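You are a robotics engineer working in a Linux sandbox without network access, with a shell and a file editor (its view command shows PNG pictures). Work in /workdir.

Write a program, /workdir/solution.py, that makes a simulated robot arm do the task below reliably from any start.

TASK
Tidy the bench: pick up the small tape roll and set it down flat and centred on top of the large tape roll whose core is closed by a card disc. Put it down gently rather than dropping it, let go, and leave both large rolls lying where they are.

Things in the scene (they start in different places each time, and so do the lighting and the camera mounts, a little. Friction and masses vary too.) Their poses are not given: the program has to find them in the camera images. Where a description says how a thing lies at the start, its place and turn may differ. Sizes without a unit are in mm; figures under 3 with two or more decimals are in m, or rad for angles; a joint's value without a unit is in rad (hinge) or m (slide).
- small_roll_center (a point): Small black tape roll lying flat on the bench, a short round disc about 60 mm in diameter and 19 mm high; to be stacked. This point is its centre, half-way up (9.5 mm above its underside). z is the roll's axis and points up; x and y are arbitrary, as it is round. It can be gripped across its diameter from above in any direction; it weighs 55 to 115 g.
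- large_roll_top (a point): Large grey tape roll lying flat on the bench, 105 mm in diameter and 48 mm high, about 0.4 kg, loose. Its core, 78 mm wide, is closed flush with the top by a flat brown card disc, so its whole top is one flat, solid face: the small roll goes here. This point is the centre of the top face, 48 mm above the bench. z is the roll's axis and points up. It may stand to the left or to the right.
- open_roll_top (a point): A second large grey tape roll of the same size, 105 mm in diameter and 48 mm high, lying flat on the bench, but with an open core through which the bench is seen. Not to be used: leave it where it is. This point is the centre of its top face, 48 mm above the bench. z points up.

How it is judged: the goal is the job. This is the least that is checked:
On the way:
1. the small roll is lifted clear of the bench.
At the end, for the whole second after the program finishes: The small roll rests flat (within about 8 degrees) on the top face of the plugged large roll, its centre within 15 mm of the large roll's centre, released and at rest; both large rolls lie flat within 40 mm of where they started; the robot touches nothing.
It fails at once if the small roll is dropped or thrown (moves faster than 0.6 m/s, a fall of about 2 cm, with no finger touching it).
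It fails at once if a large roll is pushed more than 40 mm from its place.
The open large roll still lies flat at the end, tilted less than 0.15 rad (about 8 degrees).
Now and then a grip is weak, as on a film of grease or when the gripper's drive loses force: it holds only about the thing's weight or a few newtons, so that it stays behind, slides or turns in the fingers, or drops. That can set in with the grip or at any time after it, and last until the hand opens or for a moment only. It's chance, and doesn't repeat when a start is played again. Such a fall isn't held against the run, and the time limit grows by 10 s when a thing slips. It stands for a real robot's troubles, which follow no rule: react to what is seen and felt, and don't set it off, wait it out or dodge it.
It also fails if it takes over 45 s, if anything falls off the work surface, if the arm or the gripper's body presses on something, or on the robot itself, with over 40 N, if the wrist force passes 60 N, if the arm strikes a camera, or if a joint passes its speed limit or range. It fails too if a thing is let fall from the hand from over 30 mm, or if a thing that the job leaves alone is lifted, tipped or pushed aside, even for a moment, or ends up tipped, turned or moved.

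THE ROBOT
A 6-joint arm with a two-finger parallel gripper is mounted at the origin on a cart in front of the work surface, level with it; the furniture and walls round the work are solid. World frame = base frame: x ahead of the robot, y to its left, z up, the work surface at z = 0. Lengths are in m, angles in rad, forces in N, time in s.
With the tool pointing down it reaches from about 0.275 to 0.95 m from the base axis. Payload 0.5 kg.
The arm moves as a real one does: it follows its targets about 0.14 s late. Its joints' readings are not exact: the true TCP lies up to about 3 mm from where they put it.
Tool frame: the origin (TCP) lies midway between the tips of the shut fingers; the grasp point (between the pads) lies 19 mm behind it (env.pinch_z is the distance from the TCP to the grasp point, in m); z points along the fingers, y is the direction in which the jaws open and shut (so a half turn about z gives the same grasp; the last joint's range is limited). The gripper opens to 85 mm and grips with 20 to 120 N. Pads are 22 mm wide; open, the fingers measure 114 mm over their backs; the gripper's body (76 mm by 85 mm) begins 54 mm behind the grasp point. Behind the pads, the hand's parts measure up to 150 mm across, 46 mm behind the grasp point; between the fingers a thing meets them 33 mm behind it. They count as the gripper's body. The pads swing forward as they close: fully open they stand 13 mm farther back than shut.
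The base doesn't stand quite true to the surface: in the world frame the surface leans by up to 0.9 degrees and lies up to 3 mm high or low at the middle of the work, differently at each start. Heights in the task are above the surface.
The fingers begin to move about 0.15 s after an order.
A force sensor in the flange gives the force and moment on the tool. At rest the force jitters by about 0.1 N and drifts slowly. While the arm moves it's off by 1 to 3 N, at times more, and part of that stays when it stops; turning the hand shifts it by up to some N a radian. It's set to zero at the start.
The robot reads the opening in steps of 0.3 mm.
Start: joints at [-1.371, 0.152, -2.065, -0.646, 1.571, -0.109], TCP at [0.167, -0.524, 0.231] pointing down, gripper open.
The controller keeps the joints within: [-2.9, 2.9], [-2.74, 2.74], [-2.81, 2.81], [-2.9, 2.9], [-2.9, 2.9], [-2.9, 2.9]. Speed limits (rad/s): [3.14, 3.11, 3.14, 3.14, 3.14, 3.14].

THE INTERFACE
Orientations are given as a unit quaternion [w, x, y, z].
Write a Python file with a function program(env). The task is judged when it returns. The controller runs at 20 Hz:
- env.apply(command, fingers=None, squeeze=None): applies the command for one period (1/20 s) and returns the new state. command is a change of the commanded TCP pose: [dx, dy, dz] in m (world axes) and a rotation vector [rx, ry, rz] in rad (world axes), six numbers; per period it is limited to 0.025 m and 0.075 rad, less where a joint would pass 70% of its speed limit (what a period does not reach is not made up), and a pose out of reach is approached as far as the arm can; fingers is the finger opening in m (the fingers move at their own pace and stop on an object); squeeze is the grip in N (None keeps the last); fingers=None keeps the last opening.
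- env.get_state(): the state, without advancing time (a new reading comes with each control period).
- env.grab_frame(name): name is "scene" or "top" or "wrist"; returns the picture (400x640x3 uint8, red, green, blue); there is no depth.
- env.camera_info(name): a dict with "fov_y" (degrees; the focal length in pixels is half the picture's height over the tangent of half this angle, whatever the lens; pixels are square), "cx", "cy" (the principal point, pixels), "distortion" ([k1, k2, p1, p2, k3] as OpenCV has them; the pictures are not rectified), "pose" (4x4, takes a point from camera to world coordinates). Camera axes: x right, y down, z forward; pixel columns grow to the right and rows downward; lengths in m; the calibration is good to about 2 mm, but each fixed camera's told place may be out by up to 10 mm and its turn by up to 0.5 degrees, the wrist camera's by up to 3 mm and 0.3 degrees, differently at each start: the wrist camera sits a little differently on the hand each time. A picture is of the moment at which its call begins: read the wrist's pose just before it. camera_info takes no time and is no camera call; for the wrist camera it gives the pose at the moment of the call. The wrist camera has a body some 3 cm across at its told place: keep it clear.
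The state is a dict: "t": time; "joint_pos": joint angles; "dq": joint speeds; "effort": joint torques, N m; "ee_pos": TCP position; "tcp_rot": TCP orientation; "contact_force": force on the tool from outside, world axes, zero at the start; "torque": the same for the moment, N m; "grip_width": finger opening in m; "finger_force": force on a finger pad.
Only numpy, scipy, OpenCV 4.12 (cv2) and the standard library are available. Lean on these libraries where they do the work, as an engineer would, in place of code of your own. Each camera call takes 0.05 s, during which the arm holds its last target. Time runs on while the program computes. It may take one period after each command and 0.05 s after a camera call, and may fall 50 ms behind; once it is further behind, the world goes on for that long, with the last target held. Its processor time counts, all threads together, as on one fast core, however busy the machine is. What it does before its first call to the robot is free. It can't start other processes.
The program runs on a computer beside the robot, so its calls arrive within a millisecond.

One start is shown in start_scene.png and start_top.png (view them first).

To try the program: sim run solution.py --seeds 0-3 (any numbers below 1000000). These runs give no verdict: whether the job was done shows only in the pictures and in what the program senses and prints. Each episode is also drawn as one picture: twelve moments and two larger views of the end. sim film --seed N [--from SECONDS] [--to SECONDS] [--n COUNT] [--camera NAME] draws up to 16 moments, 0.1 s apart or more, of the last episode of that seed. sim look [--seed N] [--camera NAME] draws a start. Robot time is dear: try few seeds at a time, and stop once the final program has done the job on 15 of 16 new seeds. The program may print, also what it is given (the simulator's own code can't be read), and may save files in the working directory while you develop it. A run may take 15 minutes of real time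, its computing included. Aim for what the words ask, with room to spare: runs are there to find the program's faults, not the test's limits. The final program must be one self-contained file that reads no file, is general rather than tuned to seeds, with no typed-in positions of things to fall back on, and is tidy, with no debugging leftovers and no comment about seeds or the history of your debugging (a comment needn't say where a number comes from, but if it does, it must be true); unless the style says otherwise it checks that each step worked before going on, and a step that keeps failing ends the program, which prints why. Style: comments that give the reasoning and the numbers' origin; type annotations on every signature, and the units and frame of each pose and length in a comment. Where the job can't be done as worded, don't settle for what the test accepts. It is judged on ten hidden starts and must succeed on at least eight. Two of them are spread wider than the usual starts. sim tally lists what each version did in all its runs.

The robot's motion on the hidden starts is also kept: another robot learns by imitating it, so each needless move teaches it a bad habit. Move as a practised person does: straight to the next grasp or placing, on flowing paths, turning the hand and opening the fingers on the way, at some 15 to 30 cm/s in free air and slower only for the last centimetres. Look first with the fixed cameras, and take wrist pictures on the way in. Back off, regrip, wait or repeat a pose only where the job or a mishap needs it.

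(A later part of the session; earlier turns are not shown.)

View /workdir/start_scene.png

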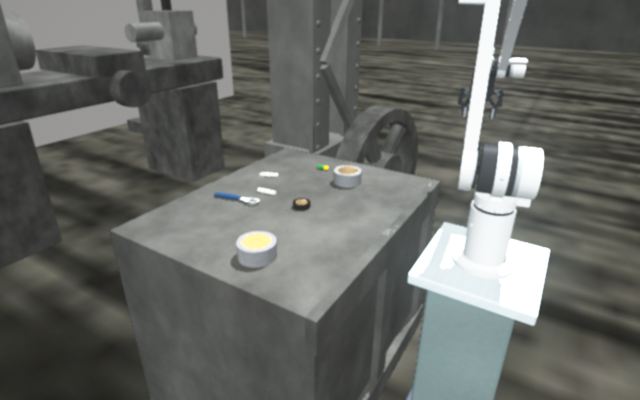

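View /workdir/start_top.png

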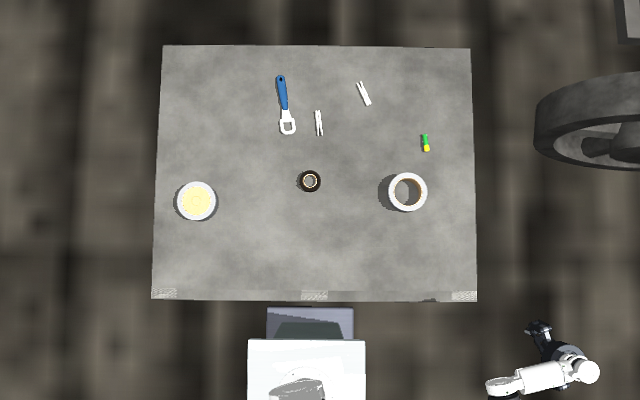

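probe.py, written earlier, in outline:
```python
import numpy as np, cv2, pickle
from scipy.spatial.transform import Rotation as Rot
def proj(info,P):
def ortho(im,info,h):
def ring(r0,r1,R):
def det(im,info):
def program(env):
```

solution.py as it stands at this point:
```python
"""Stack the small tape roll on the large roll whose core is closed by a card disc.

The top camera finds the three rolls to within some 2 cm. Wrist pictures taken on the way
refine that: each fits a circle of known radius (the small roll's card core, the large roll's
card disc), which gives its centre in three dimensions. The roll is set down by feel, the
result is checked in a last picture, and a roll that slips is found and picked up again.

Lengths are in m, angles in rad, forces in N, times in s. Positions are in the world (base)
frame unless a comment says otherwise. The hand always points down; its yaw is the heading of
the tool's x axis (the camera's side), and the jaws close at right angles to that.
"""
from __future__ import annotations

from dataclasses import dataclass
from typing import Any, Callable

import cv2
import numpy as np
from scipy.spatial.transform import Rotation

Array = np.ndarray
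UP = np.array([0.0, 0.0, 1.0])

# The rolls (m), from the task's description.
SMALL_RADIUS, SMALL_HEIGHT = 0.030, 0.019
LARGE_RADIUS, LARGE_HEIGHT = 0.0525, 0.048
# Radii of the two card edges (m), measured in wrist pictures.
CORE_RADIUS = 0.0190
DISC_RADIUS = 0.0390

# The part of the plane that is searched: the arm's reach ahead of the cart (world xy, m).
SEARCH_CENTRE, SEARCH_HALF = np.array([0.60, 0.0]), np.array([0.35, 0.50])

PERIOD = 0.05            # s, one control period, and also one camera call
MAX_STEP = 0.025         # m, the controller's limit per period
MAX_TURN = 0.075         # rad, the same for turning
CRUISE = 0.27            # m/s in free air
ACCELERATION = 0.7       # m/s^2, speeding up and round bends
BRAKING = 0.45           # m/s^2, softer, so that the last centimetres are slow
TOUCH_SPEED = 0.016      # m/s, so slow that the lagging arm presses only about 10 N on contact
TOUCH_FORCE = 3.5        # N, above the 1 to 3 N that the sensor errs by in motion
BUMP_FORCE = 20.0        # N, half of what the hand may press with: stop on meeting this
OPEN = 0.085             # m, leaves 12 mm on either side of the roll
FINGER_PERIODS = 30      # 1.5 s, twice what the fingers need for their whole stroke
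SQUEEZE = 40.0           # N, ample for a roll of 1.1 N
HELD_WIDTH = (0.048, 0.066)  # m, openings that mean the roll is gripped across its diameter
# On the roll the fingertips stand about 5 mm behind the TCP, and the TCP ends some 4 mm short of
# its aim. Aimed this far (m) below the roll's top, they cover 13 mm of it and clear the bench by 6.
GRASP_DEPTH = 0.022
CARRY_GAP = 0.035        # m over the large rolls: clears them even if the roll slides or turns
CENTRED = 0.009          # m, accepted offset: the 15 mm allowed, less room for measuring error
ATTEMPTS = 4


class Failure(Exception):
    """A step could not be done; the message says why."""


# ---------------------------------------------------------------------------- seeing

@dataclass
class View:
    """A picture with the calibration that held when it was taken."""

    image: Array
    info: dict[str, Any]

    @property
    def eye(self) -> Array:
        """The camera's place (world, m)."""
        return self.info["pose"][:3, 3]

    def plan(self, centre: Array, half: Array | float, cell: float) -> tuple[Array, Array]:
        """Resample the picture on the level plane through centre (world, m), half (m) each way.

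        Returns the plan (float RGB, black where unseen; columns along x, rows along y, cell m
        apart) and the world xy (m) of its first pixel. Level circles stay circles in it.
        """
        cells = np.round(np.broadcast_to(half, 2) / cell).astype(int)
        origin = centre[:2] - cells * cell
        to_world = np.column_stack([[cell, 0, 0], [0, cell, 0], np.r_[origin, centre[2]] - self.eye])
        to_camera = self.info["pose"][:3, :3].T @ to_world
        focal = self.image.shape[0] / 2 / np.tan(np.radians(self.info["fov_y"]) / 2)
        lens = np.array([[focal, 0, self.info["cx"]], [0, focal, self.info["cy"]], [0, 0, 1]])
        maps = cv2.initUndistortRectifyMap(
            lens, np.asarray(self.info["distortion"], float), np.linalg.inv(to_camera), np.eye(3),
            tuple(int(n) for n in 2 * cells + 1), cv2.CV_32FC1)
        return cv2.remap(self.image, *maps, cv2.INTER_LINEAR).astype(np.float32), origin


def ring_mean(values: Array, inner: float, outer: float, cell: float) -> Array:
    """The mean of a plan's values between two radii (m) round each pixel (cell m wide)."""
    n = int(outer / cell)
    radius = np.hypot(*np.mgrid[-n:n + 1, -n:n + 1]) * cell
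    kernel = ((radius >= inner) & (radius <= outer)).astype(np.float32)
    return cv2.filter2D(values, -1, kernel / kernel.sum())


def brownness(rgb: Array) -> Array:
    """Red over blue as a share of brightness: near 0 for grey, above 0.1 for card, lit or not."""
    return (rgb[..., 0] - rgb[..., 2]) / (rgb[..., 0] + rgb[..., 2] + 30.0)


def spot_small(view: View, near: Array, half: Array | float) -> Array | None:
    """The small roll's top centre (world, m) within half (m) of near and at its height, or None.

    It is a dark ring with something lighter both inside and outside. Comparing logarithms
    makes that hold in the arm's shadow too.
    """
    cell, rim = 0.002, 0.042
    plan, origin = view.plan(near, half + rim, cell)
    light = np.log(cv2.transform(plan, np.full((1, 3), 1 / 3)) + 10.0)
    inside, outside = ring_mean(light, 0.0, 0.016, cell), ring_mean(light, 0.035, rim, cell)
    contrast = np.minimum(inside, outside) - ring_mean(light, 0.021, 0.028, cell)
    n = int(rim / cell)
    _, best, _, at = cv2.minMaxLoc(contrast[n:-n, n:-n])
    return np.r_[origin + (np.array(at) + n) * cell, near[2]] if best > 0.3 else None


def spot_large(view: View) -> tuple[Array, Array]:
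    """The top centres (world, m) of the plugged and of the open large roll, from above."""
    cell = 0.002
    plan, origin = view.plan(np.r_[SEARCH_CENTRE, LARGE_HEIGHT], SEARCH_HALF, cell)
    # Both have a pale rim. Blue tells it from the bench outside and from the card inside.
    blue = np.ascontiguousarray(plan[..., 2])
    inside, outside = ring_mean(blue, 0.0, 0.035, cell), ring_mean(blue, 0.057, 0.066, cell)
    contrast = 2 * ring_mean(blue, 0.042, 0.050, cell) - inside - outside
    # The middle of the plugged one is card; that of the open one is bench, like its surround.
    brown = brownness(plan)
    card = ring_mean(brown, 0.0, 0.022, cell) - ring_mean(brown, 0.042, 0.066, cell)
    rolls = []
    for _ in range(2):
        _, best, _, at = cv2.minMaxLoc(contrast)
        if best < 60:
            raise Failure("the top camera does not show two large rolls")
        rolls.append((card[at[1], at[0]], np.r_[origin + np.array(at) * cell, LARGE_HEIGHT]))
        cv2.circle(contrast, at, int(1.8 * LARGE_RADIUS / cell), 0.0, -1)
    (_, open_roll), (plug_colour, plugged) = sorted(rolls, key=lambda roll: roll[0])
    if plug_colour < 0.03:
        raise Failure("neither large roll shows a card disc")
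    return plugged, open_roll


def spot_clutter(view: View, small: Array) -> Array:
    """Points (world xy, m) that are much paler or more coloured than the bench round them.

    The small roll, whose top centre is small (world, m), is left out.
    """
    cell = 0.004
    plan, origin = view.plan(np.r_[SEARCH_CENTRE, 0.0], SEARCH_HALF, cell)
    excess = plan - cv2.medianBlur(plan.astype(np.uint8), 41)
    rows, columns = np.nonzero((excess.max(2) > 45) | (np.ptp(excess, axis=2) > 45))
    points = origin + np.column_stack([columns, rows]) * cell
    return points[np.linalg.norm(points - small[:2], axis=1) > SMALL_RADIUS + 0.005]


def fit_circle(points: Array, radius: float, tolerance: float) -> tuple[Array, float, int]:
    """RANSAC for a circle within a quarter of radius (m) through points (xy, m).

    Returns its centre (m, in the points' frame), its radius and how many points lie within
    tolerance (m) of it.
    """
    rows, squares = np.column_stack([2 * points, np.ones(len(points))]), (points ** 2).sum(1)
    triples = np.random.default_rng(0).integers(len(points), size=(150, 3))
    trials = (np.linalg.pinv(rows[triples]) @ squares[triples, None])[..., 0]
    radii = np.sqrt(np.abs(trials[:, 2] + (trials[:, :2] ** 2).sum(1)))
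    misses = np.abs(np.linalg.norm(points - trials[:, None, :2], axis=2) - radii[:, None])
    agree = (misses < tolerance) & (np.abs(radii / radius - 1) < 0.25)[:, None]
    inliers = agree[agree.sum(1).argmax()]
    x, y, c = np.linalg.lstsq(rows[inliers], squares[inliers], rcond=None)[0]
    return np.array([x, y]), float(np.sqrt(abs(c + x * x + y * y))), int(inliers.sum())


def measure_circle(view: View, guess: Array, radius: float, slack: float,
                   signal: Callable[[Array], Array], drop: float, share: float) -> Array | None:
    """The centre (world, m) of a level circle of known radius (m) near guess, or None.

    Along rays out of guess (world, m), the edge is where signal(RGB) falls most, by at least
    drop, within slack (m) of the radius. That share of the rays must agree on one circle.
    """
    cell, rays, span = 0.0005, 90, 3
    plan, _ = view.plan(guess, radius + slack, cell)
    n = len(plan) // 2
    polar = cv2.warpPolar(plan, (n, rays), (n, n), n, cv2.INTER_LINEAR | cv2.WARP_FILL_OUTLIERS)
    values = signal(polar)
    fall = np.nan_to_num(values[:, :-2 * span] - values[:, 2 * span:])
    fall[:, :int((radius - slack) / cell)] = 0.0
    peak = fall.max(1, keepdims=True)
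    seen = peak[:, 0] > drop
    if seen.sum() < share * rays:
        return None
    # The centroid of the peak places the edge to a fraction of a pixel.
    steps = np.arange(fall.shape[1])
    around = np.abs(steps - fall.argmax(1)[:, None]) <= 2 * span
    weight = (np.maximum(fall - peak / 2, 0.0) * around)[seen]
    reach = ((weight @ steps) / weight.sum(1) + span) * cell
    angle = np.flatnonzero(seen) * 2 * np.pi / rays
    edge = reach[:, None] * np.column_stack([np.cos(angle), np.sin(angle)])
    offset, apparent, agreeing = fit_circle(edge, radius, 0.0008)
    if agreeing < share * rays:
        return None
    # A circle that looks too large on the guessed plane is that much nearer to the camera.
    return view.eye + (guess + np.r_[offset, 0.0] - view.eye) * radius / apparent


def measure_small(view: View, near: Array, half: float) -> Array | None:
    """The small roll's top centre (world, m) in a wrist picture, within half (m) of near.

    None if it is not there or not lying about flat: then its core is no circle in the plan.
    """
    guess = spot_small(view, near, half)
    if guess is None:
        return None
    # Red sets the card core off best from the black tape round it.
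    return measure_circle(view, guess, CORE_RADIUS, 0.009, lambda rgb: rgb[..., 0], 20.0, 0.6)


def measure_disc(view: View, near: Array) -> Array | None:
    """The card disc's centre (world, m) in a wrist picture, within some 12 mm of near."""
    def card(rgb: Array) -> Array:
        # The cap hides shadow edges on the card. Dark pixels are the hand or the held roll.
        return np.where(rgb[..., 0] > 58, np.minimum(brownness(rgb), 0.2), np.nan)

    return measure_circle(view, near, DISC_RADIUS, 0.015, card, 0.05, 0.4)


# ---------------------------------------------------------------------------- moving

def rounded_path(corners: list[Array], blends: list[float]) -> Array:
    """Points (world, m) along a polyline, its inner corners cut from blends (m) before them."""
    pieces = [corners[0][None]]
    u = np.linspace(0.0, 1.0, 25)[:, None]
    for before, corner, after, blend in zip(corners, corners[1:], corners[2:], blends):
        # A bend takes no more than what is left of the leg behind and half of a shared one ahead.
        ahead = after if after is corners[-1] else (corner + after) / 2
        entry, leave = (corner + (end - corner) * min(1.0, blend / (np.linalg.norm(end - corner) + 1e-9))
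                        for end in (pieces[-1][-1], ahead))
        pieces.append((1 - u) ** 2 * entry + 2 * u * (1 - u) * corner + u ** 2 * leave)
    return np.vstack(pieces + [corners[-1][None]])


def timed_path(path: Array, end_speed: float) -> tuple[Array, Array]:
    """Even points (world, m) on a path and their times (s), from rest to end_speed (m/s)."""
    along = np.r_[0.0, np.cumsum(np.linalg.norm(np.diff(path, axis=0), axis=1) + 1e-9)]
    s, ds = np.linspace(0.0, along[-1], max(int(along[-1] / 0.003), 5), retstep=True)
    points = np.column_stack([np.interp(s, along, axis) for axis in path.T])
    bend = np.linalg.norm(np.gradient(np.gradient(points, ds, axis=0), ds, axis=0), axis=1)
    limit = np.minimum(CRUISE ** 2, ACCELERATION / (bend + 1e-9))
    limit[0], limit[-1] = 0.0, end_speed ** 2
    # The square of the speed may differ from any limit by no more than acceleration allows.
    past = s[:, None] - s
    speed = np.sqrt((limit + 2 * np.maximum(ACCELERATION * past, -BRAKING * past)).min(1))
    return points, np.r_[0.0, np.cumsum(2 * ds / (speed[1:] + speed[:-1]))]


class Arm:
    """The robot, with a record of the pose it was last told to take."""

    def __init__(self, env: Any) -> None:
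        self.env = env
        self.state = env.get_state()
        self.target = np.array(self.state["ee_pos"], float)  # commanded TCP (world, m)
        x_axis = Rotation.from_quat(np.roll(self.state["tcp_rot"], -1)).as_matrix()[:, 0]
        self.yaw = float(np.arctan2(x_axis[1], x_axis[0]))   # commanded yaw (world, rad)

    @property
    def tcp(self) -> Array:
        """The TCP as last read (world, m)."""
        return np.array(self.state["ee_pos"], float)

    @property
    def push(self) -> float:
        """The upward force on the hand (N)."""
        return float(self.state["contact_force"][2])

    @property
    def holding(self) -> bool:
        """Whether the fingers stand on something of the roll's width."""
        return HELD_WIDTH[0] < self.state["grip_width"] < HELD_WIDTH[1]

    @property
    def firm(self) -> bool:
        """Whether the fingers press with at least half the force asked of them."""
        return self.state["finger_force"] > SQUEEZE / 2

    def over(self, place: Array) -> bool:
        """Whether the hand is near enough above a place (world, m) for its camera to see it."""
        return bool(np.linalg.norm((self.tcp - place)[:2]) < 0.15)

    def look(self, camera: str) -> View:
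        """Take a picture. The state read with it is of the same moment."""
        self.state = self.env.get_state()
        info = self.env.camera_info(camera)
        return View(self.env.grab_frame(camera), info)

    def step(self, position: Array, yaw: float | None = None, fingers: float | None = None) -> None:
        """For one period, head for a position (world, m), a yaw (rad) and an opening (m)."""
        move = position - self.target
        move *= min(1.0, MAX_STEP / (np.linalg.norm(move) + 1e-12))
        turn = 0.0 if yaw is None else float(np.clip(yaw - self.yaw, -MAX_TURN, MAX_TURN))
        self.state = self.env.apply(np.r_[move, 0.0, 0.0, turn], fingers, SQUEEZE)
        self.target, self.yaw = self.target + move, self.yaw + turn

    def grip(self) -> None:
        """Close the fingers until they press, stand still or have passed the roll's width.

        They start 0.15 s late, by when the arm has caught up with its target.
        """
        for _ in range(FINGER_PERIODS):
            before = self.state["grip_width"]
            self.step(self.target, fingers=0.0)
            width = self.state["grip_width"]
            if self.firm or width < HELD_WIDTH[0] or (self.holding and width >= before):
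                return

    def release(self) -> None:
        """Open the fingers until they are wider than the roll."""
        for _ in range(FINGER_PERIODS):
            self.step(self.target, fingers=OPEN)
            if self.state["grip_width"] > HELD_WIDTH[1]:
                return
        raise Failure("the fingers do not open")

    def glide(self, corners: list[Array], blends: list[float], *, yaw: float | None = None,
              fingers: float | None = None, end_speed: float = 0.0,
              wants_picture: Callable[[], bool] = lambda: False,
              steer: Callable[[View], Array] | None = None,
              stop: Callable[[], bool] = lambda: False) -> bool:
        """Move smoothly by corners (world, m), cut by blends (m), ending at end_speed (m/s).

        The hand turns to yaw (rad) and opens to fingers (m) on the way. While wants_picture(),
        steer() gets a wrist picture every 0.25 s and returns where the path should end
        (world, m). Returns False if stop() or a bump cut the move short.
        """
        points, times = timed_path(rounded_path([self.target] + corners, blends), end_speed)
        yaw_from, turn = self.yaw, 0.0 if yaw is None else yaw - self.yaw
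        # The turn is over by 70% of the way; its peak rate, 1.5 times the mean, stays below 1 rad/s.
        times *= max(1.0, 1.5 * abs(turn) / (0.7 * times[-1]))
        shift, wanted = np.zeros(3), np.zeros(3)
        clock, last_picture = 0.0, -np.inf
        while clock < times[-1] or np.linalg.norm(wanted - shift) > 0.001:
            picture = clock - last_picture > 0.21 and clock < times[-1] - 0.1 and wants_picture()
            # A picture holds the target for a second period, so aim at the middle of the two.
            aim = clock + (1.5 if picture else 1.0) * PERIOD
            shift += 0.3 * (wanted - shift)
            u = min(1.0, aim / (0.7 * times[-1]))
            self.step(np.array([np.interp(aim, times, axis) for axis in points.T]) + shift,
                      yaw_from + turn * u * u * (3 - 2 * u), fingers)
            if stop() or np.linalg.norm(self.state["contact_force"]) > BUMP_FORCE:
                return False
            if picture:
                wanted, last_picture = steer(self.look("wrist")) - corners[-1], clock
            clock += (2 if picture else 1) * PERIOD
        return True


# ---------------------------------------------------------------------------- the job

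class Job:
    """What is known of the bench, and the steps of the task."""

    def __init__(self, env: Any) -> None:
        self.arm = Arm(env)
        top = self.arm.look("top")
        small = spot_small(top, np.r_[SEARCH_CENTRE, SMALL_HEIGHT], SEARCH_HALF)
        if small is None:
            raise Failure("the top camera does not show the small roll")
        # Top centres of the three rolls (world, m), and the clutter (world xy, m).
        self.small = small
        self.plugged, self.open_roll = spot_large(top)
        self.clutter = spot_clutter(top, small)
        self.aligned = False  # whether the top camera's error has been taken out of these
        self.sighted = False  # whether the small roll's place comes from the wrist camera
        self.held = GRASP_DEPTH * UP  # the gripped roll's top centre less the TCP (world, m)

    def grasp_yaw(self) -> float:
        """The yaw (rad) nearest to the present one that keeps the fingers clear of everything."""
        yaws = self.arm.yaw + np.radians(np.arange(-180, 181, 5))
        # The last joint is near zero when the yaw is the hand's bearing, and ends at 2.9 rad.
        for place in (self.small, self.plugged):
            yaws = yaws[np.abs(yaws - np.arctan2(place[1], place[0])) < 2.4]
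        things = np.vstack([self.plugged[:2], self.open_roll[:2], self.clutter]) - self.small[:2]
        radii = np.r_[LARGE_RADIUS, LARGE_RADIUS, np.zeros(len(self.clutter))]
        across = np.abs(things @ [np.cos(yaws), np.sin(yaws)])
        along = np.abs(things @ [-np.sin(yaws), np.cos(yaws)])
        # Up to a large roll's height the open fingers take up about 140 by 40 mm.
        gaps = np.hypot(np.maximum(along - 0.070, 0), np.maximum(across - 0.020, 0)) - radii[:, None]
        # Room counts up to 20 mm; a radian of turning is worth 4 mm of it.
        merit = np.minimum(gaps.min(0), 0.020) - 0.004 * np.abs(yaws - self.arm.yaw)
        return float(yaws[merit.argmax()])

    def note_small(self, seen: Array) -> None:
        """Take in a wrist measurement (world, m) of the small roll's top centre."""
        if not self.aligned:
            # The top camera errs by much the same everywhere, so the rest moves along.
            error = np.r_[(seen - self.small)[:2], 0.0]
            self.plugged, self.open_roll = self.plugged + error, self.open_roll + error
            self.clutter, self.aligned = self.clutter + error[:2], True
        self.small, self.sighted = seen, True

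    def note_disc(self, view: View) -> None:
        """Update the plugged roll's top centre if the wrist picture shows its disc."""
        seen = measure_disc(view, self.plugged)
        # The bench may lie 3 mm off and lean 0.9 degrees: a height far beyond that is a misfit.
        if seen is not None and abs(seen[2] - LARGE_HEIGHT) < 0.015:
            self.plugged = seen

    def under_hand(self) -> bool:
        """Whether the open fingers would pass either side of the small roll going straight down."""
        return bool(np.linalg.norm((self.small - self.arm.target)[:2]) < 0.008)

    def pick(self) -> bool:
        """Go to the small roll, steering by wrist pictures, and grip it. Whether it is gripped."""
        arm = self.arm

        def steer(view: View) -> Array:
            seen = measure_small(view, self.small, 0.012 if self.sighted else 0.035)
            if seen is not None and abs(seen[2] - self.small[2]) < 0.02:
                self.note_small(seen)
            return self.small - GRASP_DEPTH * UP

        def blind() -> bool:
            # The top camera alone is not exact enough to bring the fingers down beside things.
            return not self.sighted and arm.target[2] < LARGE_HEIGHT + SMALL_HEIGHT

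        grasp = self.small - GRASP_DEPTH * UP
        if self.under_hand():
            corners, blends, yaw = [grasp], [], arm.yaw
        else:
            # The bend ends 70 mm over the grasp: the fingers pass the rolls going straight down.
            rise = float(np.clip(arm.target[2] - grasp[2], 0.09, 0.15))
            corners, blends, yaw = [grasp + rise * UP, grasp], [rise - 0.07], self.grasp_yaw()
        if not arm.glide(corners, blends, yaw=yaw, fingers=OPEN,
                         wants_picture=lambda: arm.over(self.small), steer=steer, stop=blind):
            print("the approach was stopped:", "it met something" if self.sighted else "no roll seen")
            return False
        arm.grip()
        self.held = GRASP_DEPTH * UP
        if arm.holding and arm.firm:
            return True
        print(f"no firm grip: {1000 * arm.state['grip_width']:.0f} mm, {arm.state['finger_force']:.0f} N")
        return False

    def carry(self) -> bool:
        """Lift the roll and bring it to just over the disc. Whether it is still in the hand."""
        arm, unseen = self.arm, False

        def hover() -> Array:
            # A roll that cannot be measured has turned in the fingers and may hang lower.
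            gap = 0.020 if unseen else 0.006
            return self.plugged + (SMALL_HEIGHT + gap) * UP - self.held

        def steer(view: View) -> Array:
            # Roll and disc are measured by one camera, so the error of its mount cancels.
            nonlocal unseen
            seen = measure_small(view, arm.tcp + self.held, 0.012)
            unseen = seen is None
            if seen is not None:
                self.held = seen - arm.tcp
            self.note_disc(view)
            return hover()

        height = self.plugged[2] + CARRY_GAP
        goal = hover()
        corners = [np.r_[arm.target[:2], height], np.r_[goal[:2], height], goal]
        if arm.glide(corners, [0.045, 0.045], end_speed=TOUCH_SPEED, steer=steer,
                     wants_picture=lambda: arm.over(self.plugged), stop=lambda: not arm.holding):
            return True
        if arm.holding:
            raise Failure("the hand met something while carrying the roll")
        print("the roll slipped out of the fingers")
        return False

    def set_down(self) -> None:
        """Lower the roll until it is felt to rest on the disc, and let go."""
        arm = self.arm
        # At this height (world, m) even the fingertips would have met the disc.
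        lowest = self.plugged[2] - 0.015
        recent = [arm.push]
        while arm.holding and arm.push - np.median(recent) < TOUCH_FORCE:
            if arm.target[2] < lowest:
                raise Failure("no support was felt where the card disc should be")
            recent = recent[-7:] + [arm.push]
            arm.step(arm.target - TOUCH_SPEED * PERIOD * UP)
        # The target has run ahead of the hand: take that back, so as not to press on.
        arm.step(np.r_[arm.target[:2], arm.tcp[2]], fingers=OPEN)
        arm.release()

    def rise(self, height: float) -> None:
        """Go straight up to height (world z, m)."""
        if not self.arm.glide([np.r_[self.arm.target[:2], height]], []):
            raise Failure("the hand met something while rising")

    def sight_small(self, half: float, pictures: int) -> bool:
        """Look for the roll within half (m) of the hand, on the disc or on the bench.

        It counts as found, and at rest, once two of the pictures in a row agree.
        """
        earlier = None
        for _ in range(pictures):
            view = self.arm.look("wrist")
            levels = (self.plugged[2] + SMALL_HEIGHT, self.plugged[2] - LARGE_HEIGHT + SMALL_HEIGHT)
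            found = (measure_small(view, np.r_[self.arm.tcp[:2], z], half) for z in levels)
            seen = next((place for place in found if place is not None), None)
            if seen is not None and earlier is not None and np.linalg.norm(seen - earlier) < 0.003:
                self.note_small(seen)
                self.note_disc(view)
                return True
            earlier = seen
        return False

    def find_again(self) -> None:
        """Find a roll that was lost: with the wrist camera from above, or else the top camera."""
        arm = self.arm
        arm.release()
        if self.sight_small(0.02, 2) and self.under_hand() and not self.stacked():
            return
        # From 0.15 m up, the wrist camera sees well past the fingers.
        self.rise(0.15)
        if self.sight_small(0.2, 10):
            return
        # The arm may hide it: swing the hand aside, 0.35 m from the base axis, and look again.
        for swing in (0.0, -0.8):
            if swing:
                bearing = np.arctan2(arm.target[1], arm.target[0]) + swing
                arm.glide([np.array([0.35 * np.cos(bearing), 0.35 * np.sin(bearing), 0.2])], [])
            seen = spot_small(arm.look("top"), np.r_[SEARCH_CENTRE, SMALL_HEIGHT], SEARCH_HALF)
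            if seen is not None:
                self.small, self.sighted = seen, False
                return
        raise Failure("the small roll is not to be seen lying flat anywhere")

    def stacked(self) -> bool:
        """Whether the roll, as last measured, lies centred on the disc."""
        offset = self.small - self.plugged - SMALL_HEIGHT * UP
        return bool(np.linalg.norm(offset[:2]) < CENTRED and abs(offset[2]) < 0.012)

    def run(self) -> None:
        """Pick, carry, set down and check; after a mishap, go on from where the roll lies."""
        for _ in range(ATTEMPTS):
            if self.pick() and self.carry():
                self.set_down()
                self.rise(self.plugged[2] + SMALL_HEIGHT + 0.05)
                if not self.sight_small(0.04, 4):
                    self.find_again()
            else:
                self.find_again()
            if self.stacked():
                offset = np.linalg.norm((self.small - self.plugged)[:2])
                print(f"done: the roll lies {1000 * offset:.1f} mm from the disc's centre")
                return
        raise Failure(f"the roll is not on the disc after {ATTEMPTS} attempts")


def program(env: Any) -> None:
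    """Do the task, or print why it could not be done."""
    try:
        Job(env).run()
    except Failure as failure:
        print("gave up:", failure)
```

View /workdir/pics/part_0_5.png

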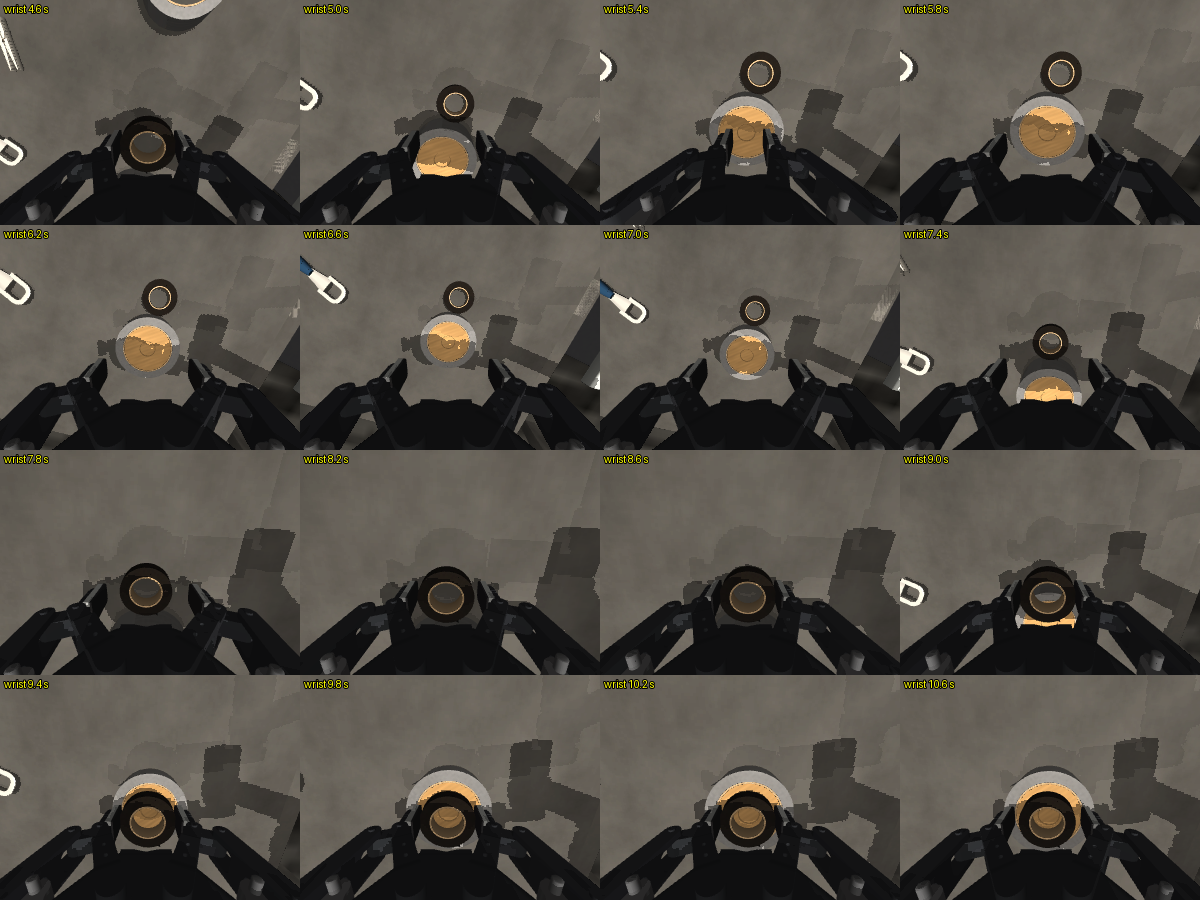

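```bash
cd /workdir; python3 - <<'E'
s=open('solution.py').read()
def rep(a,b):
    global s
    assert s.count(a)==1,a
    s=s.replace(a,b)
rep("self.small, 0.012 if self.sighted else 0.035)","self.small, 0.035)")
rep('''            # The bend ends 70 mm over the grasp: the fingers pass the rolls going straight down.
            rise = float(np.clip(arm.target[2] - grasp[2], 0.09, 0.15))
            corners, blends, yaw = [grasp + rise * UP, grasp], [rise - 0.07], self.grasp_yaw()''',
'''            # The bend ends 60 mm over the grasp: the fingers pass the rolls going straight down.
            height = float(np.clip(arm.target[2] - grasp[2], 0.08, 0.15))
            corners, blends, yaw = [grasp + height * UP, grasp], [height - 0.06], self.grasp_yaw()''')
rep('''        """Go straight up to height (world z, m)."""
        if not self.arm.glide([np.r_[self.arm.target[:2], height]], []):''','''        """Go straight up to height (world z, m), unless the hand is about that high already."""
        arm = self.arm
        if arm.target[2] < height - 0.005 and not arm.glide([np.r_[arm.target[:2], height]], []):''')
rep('''        if self.sight_small(0.02, 2) and self.under_hand() and not self.stacked():
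            return
''','''        if self.sight_small(0.2, 3):
            if self.stacked() or not self.under_hand():
                self.rise(self.small[2] + CLEAR)
            return
''')
rep("self.plugged[2] + SMALL_HEIGHT + 0.05)","self.plugged[2] + SMALL_HEIGHT + CLEAR)")
rep("CENTRED = 0.009 ","CLEAR = 0.050            # m from the small roll's top up to a TCP that may move sideways\nCENTRED = 0.009 ")
open('solution.py','w').write(s)
E
. ./mk.sh; mk a True 6; mk c "np.hypot(*d[:2])>0.065" 5; mk d "np.hypot(*d[:2])>0.10" 5
sim run a.py --seeds 2 | grep -v measure_; sim run c.py --seeds 5,7 | grep -v measure_;  sim run d.py --seeds 2,7 | grep -v measure_
```

```text
seed 2: ran (11.05 s)
  peaks (forces smoothed over 0.04 s; joint_speed as a share of its limit): {'wrist_N': 7.35, 'joint_speed': 0.22}
  printed:
    grasp_yaw -> -1.2619940324396226 t=0.00 tcp [ 167.1 -523.5  230.6] w 85.5 F [0. 0. 0.] held [ 0.  0. 22.]
    pick -> True t=3.95 tcp [ 5.474e+02 -3.800e+00 -1.000e-01] w 57.2 F [0.8 0.2 1.1] held [ 0.  0. 22.]
    SABOTAGE 3.95
    the roll slipped out of the fingers
    carry -> False t=4.50 tcp [549.4  -4.9  53.2] w 42.0 F [-1.   1.7  1.4] held [ 0.  0. 22.]
    rise -> None t=5.05 tcp [546.5 -15.6  72. ] w 76.1 F [-0.   0.1  0. ] held [ 0.  0. 22.]
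    find_again -> None t=5.05 tcp [546.5 -15.6  72. ] w 76.1 F [-0.   0.1  0. ] held [ 0.  0. 22.]
    grasp_yaw -> -1.2619940324396226 t=5.05 tcp [546.5 -15.6  72. ] w 76.1 F [-0.   0.1  0. ] held [ 0.  0. 22.]
    pick -> True t=6.35 tcp [ 5.458e+02 -4.500e+00  3.000e-01] w 57.0 F [1.  0.7 0.5] held [ 0.  0. 22.]
    carry -> True t=8.00 tcp [ 550.2 -187.7   57.6] w 57.0 F [ 0.2 -0.4 -0.9] held [-1.8  0.8 18.1]
    set_down -> None t=8.90 tcp [ 552.5 -190.8   44.8] w 69.9 F [ 0.4 -0.   0. ] held [-1.8  0.8 18.1]
    rise -> None t=9.65 tcp [ 551.5 -190.3  111.6] w 85.0 F [ 0.4 -0.6  0.5] held [-1.8  0.8 18.1]
    done: the roll lies 2.1 mm from the disc's centre
    id 3781351
seed 2 drawn, picture: /workdir/pics/film_28_2.png
1 run
seed 5: ran (12.7 s)
  peaks (forces smoothed over 0.04 s; joint_speed as a share of its limit): {'wrist_N': 11.17, 'joint_speed': 0.22}
  printed:
    grasp_yaw -> -1.2619826751892733 t=0.00 tcp [ 167.1 -523.5  230.6] w 85.5 F [0. 0. 0.] held [ 0.  0. 22.]
    pick -> True t=3.75 tcp [548.5 -71.5  -1.4] w 57.0 F [ 1.1 -0.2  0.7] held [ 0.  0. 22.]
    SABOTAGE 4.75
    the roll slipped out of the fingers
    carry -> False t=5.35 tcp [518.1 128.2  73.3] w 42.0 F [ 0.4  1.1 -0.6] held [-1.7 -0.2 14.7]
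    rise -> None t=5.90 tcp [518.7 134.   66.8] w 76.1 F [ 0.3 -0.8 -0.3] held [-1.7 -0.2 14.7]
    find_again -> None t=5.90 tcp [518.7 134.   66.8] w 76.1 F [ 0.3 -0.8 -0.3] held [-1.7 -0.2 14.7]
    grasp_yaw -> -1.2619826751892733 t=5.90 tcp [518.7 134.   66.8] w 76.1 F [ 0.3 -0.8 -0.3] held [-1.7 -0.2 14.7]
    pick -> True t=7.85 tcp [533.3   4.9  -0.7] w 57.0 F [ 0.3 -0.3  0.7] held [ 0.  0. 22.]
    carry -> True t=9.40 tcp [517.5 134.1  58.5] w 56.7 F [ 0.2 -0.1 -1.5] held [-2.   0.9 17.8]
    set_down -> None t=10.55 tcp [519.6 135.1  47.4] w 69.7 F [ 0.4 -0.1  0.4] held [-2.   0.9 17.8]
    rise -> None t=11.30 tcp [518.6 135.  117.8] w 85.0 F [-0.2  0.5  0.3] held [-2.   0.9 17.8]
    done: the roll lies 2.2 mm from the disc's centre
    id 3711208
seed 7: ran (15.1 s)
  peaks (forces smoothed over 0.04 s; joint_speed as a share of its limit): {'wrist_N': 7.62, 'joint_speed': 0.26}
  printed:
    grasp_yaw -> -1.2619889649935525 t=0.00 tcp [ 167.1 -523.5  230.6] w 85.5 F [0. 0. 0.] held [ 0.  0. 22.]
    pick -> True t=3.80 tcp [487.1   6.6   3.2] w 57.0 F [-0.1  0.1  2.6] held [ 0.  0. 22.]
    the roll slipped out of the fingers
    carry -> False t=4.20 tcp [487.7   6.5  25.8] w 47.7 F [-0.1 -1.1 -0.3] held [ 0.  0. 22.]
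    find_again -> None t=4.70 tcp [486.2   6.3  52.8] w 73.6 F [0.2 0.  0.2] held [ 0.  0. 22.]
    pick -> True t=5.80 tcp [486.5   6.2   2.5] w 57.0 F [-0.4 -0.   2.3] held [ 0.  0. 22.]
    SABOTAGE 6.8
    the roll slipped out of the fingers
    carry -> False t=7.35 tcp [ 510.5 -172.4   67.7] w 42.0 F [ 0.7  0.3 -0.8] held [-0.8  1.3 18.9]
    rise -> None t=8.80 tcp [ 512.4 -178.8  146.2] w 85.0 F [-0.2 -0.  -0. ] held [-0.8  1.3 18.9]
    find_again -> None t=8.85 tcp [ 512.1 -178.7  148.1] w 85.0 F [0.2 0.3 0. ] held [-0.8  1.3 18.9]
    grasp_yaw -> -1.2619889649935525 t=8.85 tcp [ 512.1 -178.7  148.1] w 85.0 F [0.2 0.3 0. ] held [-0.8  1.3 18.9]
    pick -> True t=10.65 tcp [497.1 -78.2   3. ] w 57.0 F [-0.1  0.6  2.6] held [ 0.  0. 22.]
    carry -> True t=12.00 tcp [ 510.2 -175.4   60.4] w 56.7 F [-0.1  0.1 -1.4] held [-0.6  0.8 17.1]
    set_down -> None t=12.95 tcp [ 512.1 -178.2   48.4] w 69.7 F [0.1 0.4 0.3] held [-0.6  0.8 17.1]
    rise -> None t=13.70 tcp [ 511.5 -177.9  115.9] w 85.0 F [-0.1 -0.1 -0.1] held [-0.6  0.8 17.1]
    done: the roll lies 0.9 mm from the disc's centre
    id 3827762
seed 5 drawn, picture: /workdir/pics/film_30_5.png
seed 7 drawn, picture: /workdir/pics/film_30_7.png
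2 run
seed 2: ran (12.05 s)
  peaks (forces smoothed over 0.04 s; joint_speed as a share of its limit): {'wrist_N': 6.71, 'joint_speed': 0.22}
  printed:
    grasp_yaw -> -1.2619940324396226 t=0.00 tcp [ 167.1 -523.5  230.6] w 85.5 F [0. 0. 0.] held [ 0.  0. 22.]
    pick -> True t=3.95 tcp [ 5.474e+02 -3.800e+00 -1.000e-01] w 57.2 F [0.8 0.2 1.1] held [ 0.  0. 22.]
    SABOTAGE 5.05
    the roll slipped out of the fingers
    carry -> False t=5.60 tcp [ 549.  -188.8   61.3] w 42.0 F [-0.6  0.7 -0.1] held [ 0.8  9.1 -9.1]
    rise -> None t=6.80 tcp [ 551.  -196.1  113.3] w 85.0 F [0.9 0.1 0. ] held [ 0.8  9.1 -9.1]
    find_again -> None t=6.80 tcp [ 551.  -196.1  113.3] w 85.0 F [0.9 0.1 0. ] held [ 0.8  9.1 -9.1]
    grasp_yaw -> -1.4365269576390556 t=6.80 tcp [ 551.  -196.1  113.3] w 85.0 F [0.9 0.1 0. ] held [ 0.8  9.1 -9.1]
    pick -> True t=8.20 tcp [ 552.  -165.1   45.3] w 57.0 F [-1.  -0.2  6.2] held [ 0.  0. 22.]
    carry -> True t=9.25 tcp [ 550.5 -189.6   50.9] w 57.0 F [-0.  -0.5 -1.5] held [-1.5  0.8 18.8]
    set_down -> None t=9.95 tcp [ 552.3 -190.4   44.6] w 69.9 F [-0.2 -0.4  0. ] held [-1.5  0.8 18.8]
    rise -> None t=10.65 tcp [ 551.5 -190.1  106.9] w 85.0 F [ 0.3 -0.3 -0.1] held [-1.5  0.8 18.8]
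    done: the roll lies 1.5 mm from the disc's centre
    id 3781351
seed 7: ran (12.1 s)
  peaks (forces smoothed over 0.04 s; joint_speed as a share of its limit): {'wrist_N': 7.35, 'joint_speed': 0.25}
  printed:
    grasp_yaw -> -1.2619889649935525 t=0.00 tcp [ 167.1 -523.5  230.6] w 85.5 F [0. 0. 0.] held [ 0.  0. 22.]
    pick -> True t=3.80 tcp [487.1   6.6   3.2] w 57.0 F [-0.1  0.1  2.6] held [ 0.  0. 22.]
    SABOTAGE 4.9
    the roll slipped out of the fingers
    carry -> False t=5.45 tcp [ 509.6 -174.8   67.3] w 42.0 F [-0.   0.4 -0.3] held [ 0.7  0.3 -6.2]
    rise -> None t=6.65 tcp [ 511.4 -178.   116. ] w 85.0 F [0.8 0.3 1. ] held [ 0.7  0.3 -6.2]
    find_again -> None t=6.65 tcp [ 511.4 -178.   116. ] w 85.0 F [0.8 0.3 1. ] held [ 0.7  0.3 -6.2]
    grasp_yaw -> -1.3492554275932689 t=6.65 tcp [ 511.4 -178.   116. ] w 85.0 F [0.8 0.3 1. ] held [ 0.7  0.3 -6.2]
    pick -> True t=8.00 tcp [ 511.4 -156.8   47.2] w 57.0 F [-1.1  0.1  6. ] held [ 0.  0. 22.]
    carry -> True t=8.95 tcp [ 509.9 -177.2   59.4] w 57.0 F [ 0.1 -0.4 -1. ] held [-0.4  0.7 18.8]
    set_down -> None t=9.95 tcp [ 512.  -178.8   46.5] w 69.9 F [ 0.1 -0.4  0.7] held [-0.4  0.7 18.8]
    rise -> None t=10.70 tcp [ 511.  -178.3  115.8] w 85.0 F [-0.4  0.   0.2] held [-0.4  0.7 18.8]
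    done: the roll lies 1.1 mm from the disc's centre
    id 3827762
seed 2 drawn, picture: /workdir/pics/film_32_2.png
seed 7 drawn, picture: /workdir/pics/film_32_7.png
2 run
```

```bash
cd /workdir; python3 - <<'E'
s=open('solution.py').read()
def rep(a,b):
    global s
    assert s.count(a)==1,a
    s=s.replace(a,b)
rep('''            if stop() or np.linalg.norm(self.state["contact_force"]) > BUMP_FORCE:
                return False
''','''            # The target runs ahead of the hand: stopping takes back what would press or descend.
            if np.linalg.norm(self.state["contact_force"]) > BUMP_FORCE:
                self.step(self.tcp)
                return False
            if stop():
                self.step(np.r_[self.target[:2], max(self.target[2], self.tcp[2])])
                return False
''')
a=s.index("        # The arm may hide it"); b=s.index("    def stacked")
s=s[:a]+'''        # The arm may hide it from the top camera, so the hand swings aside, towards the cart.
        bearing = np.arctan2(arm.target[1], arm.target[0]) - 0.8
        if not arm.glide([np.array([0.35 * np.cos(bearing), 0.35 * np.sin(bearing), 0.2])], []):
            raise Failure("the hand met something while moving aside")
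        seen = spot_small(arm.look("top"), np.r_[SEARCH_CENTRE, SMALL_HEIGHT], SEARCH_HALF)
        if seen is None:
            raise Failure("the small roll is not to be seen lying flat anywhere")
        self.small, self.sighted = seen, False

'''+s[b:]
open('solution.py','w').write(s)
E
mkdir -p looks; for s in $(seq 100 159); do p=$(sim look --seed $s --camera top | awk '{print $2}'); mv $p looks/$s.png; done
cat > marg.py <<'E'
import pickle,glob,cv2,numpy as np,solution as S
np.set_printoptions(precision=3,suppress=True,linewidth=200)
info=pickle.load(open('data/s01_918.pkl','rb'))['top_info']
orig=cv2.minMaxLoc; rec=[]
def mm(a): r=orig(a); rec.append(r[1]); return r
cv2.minMaxLoc=mm
ims=[]
for f in sorted(glob.glob('looks/*.png')):
    im=cv2.imread(f)[...,::-1].copy(); v=S.View(im,info); rec.clear()
    s=S.spot_small(v,np.r_[S.SEARCH_CENTRE,.019],S.SEARCH_HALF); p,o=S.spot_large(v)
    c=[]
    for q in (p,o):
        pl,_=v.plan(q,.07,.002); b=S.brownness(pl); c.append((S.ring_mean(b,0,.022,.002)-S.ring_mean(b,.042,.066,.002))[35,35])
    print(f,np.array(rec),np.array(c),s[:2],p[:2],o[:2],'%.3f'%min(np.linalg.norm((s-p)[:2]),np.linalg.norm((s-o)[:2])))
    import probe
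    im=im[...,::-1].copy()
    for q,col in((s,(0,0,255)),(p,(255,0,0)),(o,(0,255,0))): cv2.circle(im,tuple(int(x) for x in probe.proj(info,q)),8,col,-1)
    ims.append(cv2.resize(im[30:330,130:510],(190,150),interpolation=cv2.INTER_AREA))
cv2.imwrite('w.png',np.vstack([np.hstack(ims[i:i+10]) for i in range(0,60,10)]))
E
python3 marg.py
```

View /workdir/w.png

```text
looks/100.png [  0.696 233.35  172.279] [0.122 0.019] [ 0.538 -0.048] [0.648 0.142] [ 0.588 -0.176] 0.137
looks/101.png [  1.032 189.808 180.435] [0.136 0.014] [0.452 0.018] [ 0.602 -0.118] [0.53  0.244] 0.202
looks/102.png [  0.807 236.455 169.878] [0.151 0.01 ] [0.486 0.12 ] [ 0.582 -0.338] [0.582 0.218] 0.137
looks/103.png [  1.087 217.26  143.635] [0.072 0.013] [ 0.406 -0.108] [0.536 0.304] [ 0.616 -0.22 ] 0.238
looks/104.png [  1.032 237.966 143.148] [0.11  0.013] [0.608 0.1  ] [0.528 0.288] [ 0.584 -0.168] 0.204
looks/105.png [  1.098 220.526 179.054] [0.148 0.013] [0.55  0.114] [ 0.636 -0.196] [0.604 0.232] 0.130
looks/106.png [  0.854 191.74  190.179] [0.192 0.013] [0.486 0.07 ] [0.562 0.352] [ 0.568 -0.24 ] 0.292
looks/107.png [  1.055 234.651 190.673] [0.19  0.013] [ 0.514 -0.084] [ 0.47  -0.302] [0.542 0.182] 0.222
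looks/108.png [  1.022 242.717 175.993] [0.205 0.013] [ 0.596 -0.014] [ 0.488 -0.276] [0.578 0.166] 0.181
looks/109.png [  1.135 228.63  167.995] [0.153 0.012] [0.422 0.076] [0.684 0.164] [ 0.59  -0.196] 0.276
looks/110.png [  0.727 256.381 175.669] [0.199 0.011] [ 0.436 -0.084] [0.512 0.242] [ 0.506 -0.218] 0.151
looks/111.png [  0.872 254.778 165.413] [0.143 0.014] [0.448 0.03 ] [0.644 0.128] [ 0.576 -0.25 ] 0.219
looks/112.png [  1.065 247.946 190.984] [0.187 0.016] [0.466 0.098] [0.45  0.302] [ 0.588 -0.168] 0.205
looks/113.png [  0.833 210.875 160.969] [0.113 0.012] [ 0.532 -0.122] [ 0.632 -0.076] [0.568 0.258] 0.110
looks/114.png [  1.025 231.854 178.554] [0.145 0.016] [ 0.562 -0.088] [0.586 0.126] [ 0.598 -0.264] 0.180
looks/115.png [  1.092 199.669 146.073] [0.101 0.011] [ 0.59  -0.034] [ 0.47 -0.17] [0.54  0.174] 0.181
looks/116.png [  0.923 204.635 186.475] [0.145 0.02 ] [0.51  0.172] [ 0.652 -0.13 ] [0.59  0.264] 0.122
looks/117.png [  0.838 215.116 180.998] [0.141 0.012] [ 0.586 -0.082] [ 0.518 -0.174] [0.584 0.206] 0.114
looks/118.png [  1.077 214.333 166.202] [0.139 0.015] [0.542 0.056] [ 0.542 -0.09 ] [0.564 0.176] 0.122
looks/119.png [  0.965 226.778 147.115] [0.082 0.009] [ 0.542 -0.036] [0.69  0.234] [ 0.576 -0.168] 0.136
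looks/120.png [  0.997 220.814 140.56 ] [0.116 0.011] [ 0.478 -0.156] [0.566 0.2  ] [ 0.602 -0.202] 0.132
looks/121.png [  0.779 213.472 153.681] [0.168 0.011] [ 0.458 -0.002] [ 0.514 -0.264] [0.604 0.268] 0.268
looks/122.png [  0.705 220.109 187.28 ] [0.193 0.014] [ 0.608 -0.022] [0.574 0.224] [ 0.584 -0.142] 0.122
looks/123.png [  0.618 274.236 195.438] [0.174 0.02 ] [0.618 0.024] [ 0.7   -0.124] [0.598 0.286] 0.169
looks/124.png [  1.098 222.659 167.693] [0.137 0.015] [0.412 0.164] [0.552 0.326] [ 0.578 -0.256] 0.214
looks/125.png [  0.744 225.366 170.395] [0.125 0.02 ] [0.626 0.066] [ 0.612 -0.172] [0.594 0.22 ] 0.157
looks/126.png [  1.014 237.507 180.399] [0.148 0.018] [0.542 0.08 ] [0.598 0.35 ] [ 0.616 -0.2  ] 0.276
looks/127.png [  0.899 220.386 166.194] [0.195 0.013] [ 0.424 -0.132] [0.642 0.31 ] [ 0.578 -0.266] 0.204
looks/128.png [  1.121 212.71  177.089] [0.147 0.012] [0.49  0.118] [0.438 0.34 ] [ 0.574 -0.234] 0.228
looks/129.png [  0.924 242.166 215.246] [0.22  0.019] [ 0.446 -0.056] [ 0.482 -0.22 ] [0.62  0.296] 0.168
looks/130.png [  0.916 254.708 166.728] [0.116 0.011] [ 0.452 -0.052] [0.694 0.266] [ 0.58  -0.228] 0.218
looks/131.png [  0.981 265.319 183.546] [0.175 0.015] [ 0.562 -0.092] [0.484 0.284] [ 0.576 -0.216] 0.125
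looks/132.png [  0.972 260.504 184.771] [0.172 0.017] [0.47  0.066] [0.522 0.24 ] [ 0.618 -0.182] 0.182
looks/133.png [  0.639 231.524 185.024] [0.151 0.015] [0.57  0.126] [ 0.636 -0.156] [0.554 0.236] 0.111
looks/134.png [  0.557 233.158 147.868] [0.079 0.019] [ 0.582 -0.088] [0.512 0.308] [ 0.514 -0.216] 0.145
looks/135.png [  0.68  241.061 182.472] [0.172 0.019] [0.536 0.054] [0.51  0.238] [ 0.624 -0.186] 0.186
looks/136.png [  0.764 205.211 166.098] [0.123 0.015] [ 0.486 -0.018] [ 0.522 -0.156] [0.59 0.22] 0.143
looks/137.png [  1.008 230.394 194.409] [0.149 0.016] [0.638 0.03 ] [0.462 0.326] [ 0.57  -0.246] 0.284
looks/138.png [  0.83  189.484 166.817] [0.144 0.013] [0.492 0.156] [ 0.474 -0.218] [0.566 0.272] 0.138
looks/139.png [  0.868 210.361 166.652] [0.146 0.013] [ 0.512 -0.018] [ 0.664 -0.122] [0.558 0.168] 0.184
looks/140.png [  0.863 270.796 167.797] [0.189 0.011] [0.45  0.166] [0.682 0.304] [ 0.562 -0.168] 0.270
looks/141.png [  0.765 257.689 187.402] [0.178 0.008] [0.492 0.196] [ 0.476 -0.14 ] [0.608 0.202] 0.116
looks/142.png [  0.897 218.045 164.307] [0.097 0.019] [ 0.408 -0.112] [0.506 0.388] [ 0.53  -0.222] 0.164
looks/143.png [  0.828 214.373 165.081] [0.164 0.015] [0.594 0.05 ] [ 0.55  -0.248] [0.582 0.258] 0.208
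looks/144.png [  0.705 208.321 155.16 ] [0.074 0.018] [0.584 0.052] [ 0.622 -0.196] [0.542 0.208] 0.162
looks/145.png [  0.995 223.839 184.066] [0.169 0.017] [ 0.614 -0.126] [ 0.478 -0.176] [0.64  0.234] 0.145
looks/146.png [  0.631 232.379 184.641] [0.206 0.013] [ 0.492 -0.018] [ 0.502 -0.298] [0.59  0.196] 0.235
looks/147.png [  1.051 261.075 164.161] [0.131 0.018] [0.428 0.028] [0.668 0.186] [ 0.574 -0.176] 0.251
looks/148.png [  0.929 220.3   165.342] [0.088 0.013] [ 0.458 -0.004] [ 0.704 -0.202] [0.546 0.24 ] 0.259
looks/149.png [  1.019 221.243 184.815] [0.188 0.013] [ 0.554 -0.094] [ 0.518 -0.236] [0.538 0.218] 0.146
looks/150.png [  1.162 233.984 162.849] [0.112 0.015] [0.438 0.148] [0.52  0.316] [ 0.566 -0.208] 0.187
looks/151.png [  0.521 234.961 148.29 ] [0.123 0.015] [ 0.6   -0.106] [0.676 0.174] [ 0.564 -0.228] 0.127
looks/152.png [  1.076 213.108 159.937] [0.123 0.02 ] [ 0.446 -0.132] [0.666 0.154] [ 0.546 -0.204] 0.123
looks/153.png [  0.834 196.041 189.708] [0.176 0.017] [ 0.594 -0.008] [ 0.564 -0.202] [0.56  0.262] 0.196
looks/154.png [  0.993 221.795 161.738] [0.107 0.014] [0.494 0.088] [ 0.508 -0.14 ] [0.584 0.242] 0.178
looks/155.png [  1.068 236.965 171.787] [0.114 0.017] [0.44  0.026] [ 0.492 -0.11 ] [0.576 0.282] 0.146
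looks/156.png [  0.801 234.944 162.611] [0.134 0.014] [ 0.438 -0.154] [ 0.458 -0.286] [0.518 0.226] 0.134
looks/157.png [  1.024 244.547 184.26 ] [0.169 0.008] [0.544 0.132] [ 0.622 -0.154] [0.578 0.278] 0.150
looks/158.png [  0.797 188.811 158.965] [0.115 0.013] [0.528 0.168] [ 0.658 -0.064] [0.598 0.282] 0.134
looks/159.png [  1.076 196.046 174.511] [0.113 0.017] [0.546 0.046] [ 0.446 -0.328] [0.56  0.186] 0.141
```

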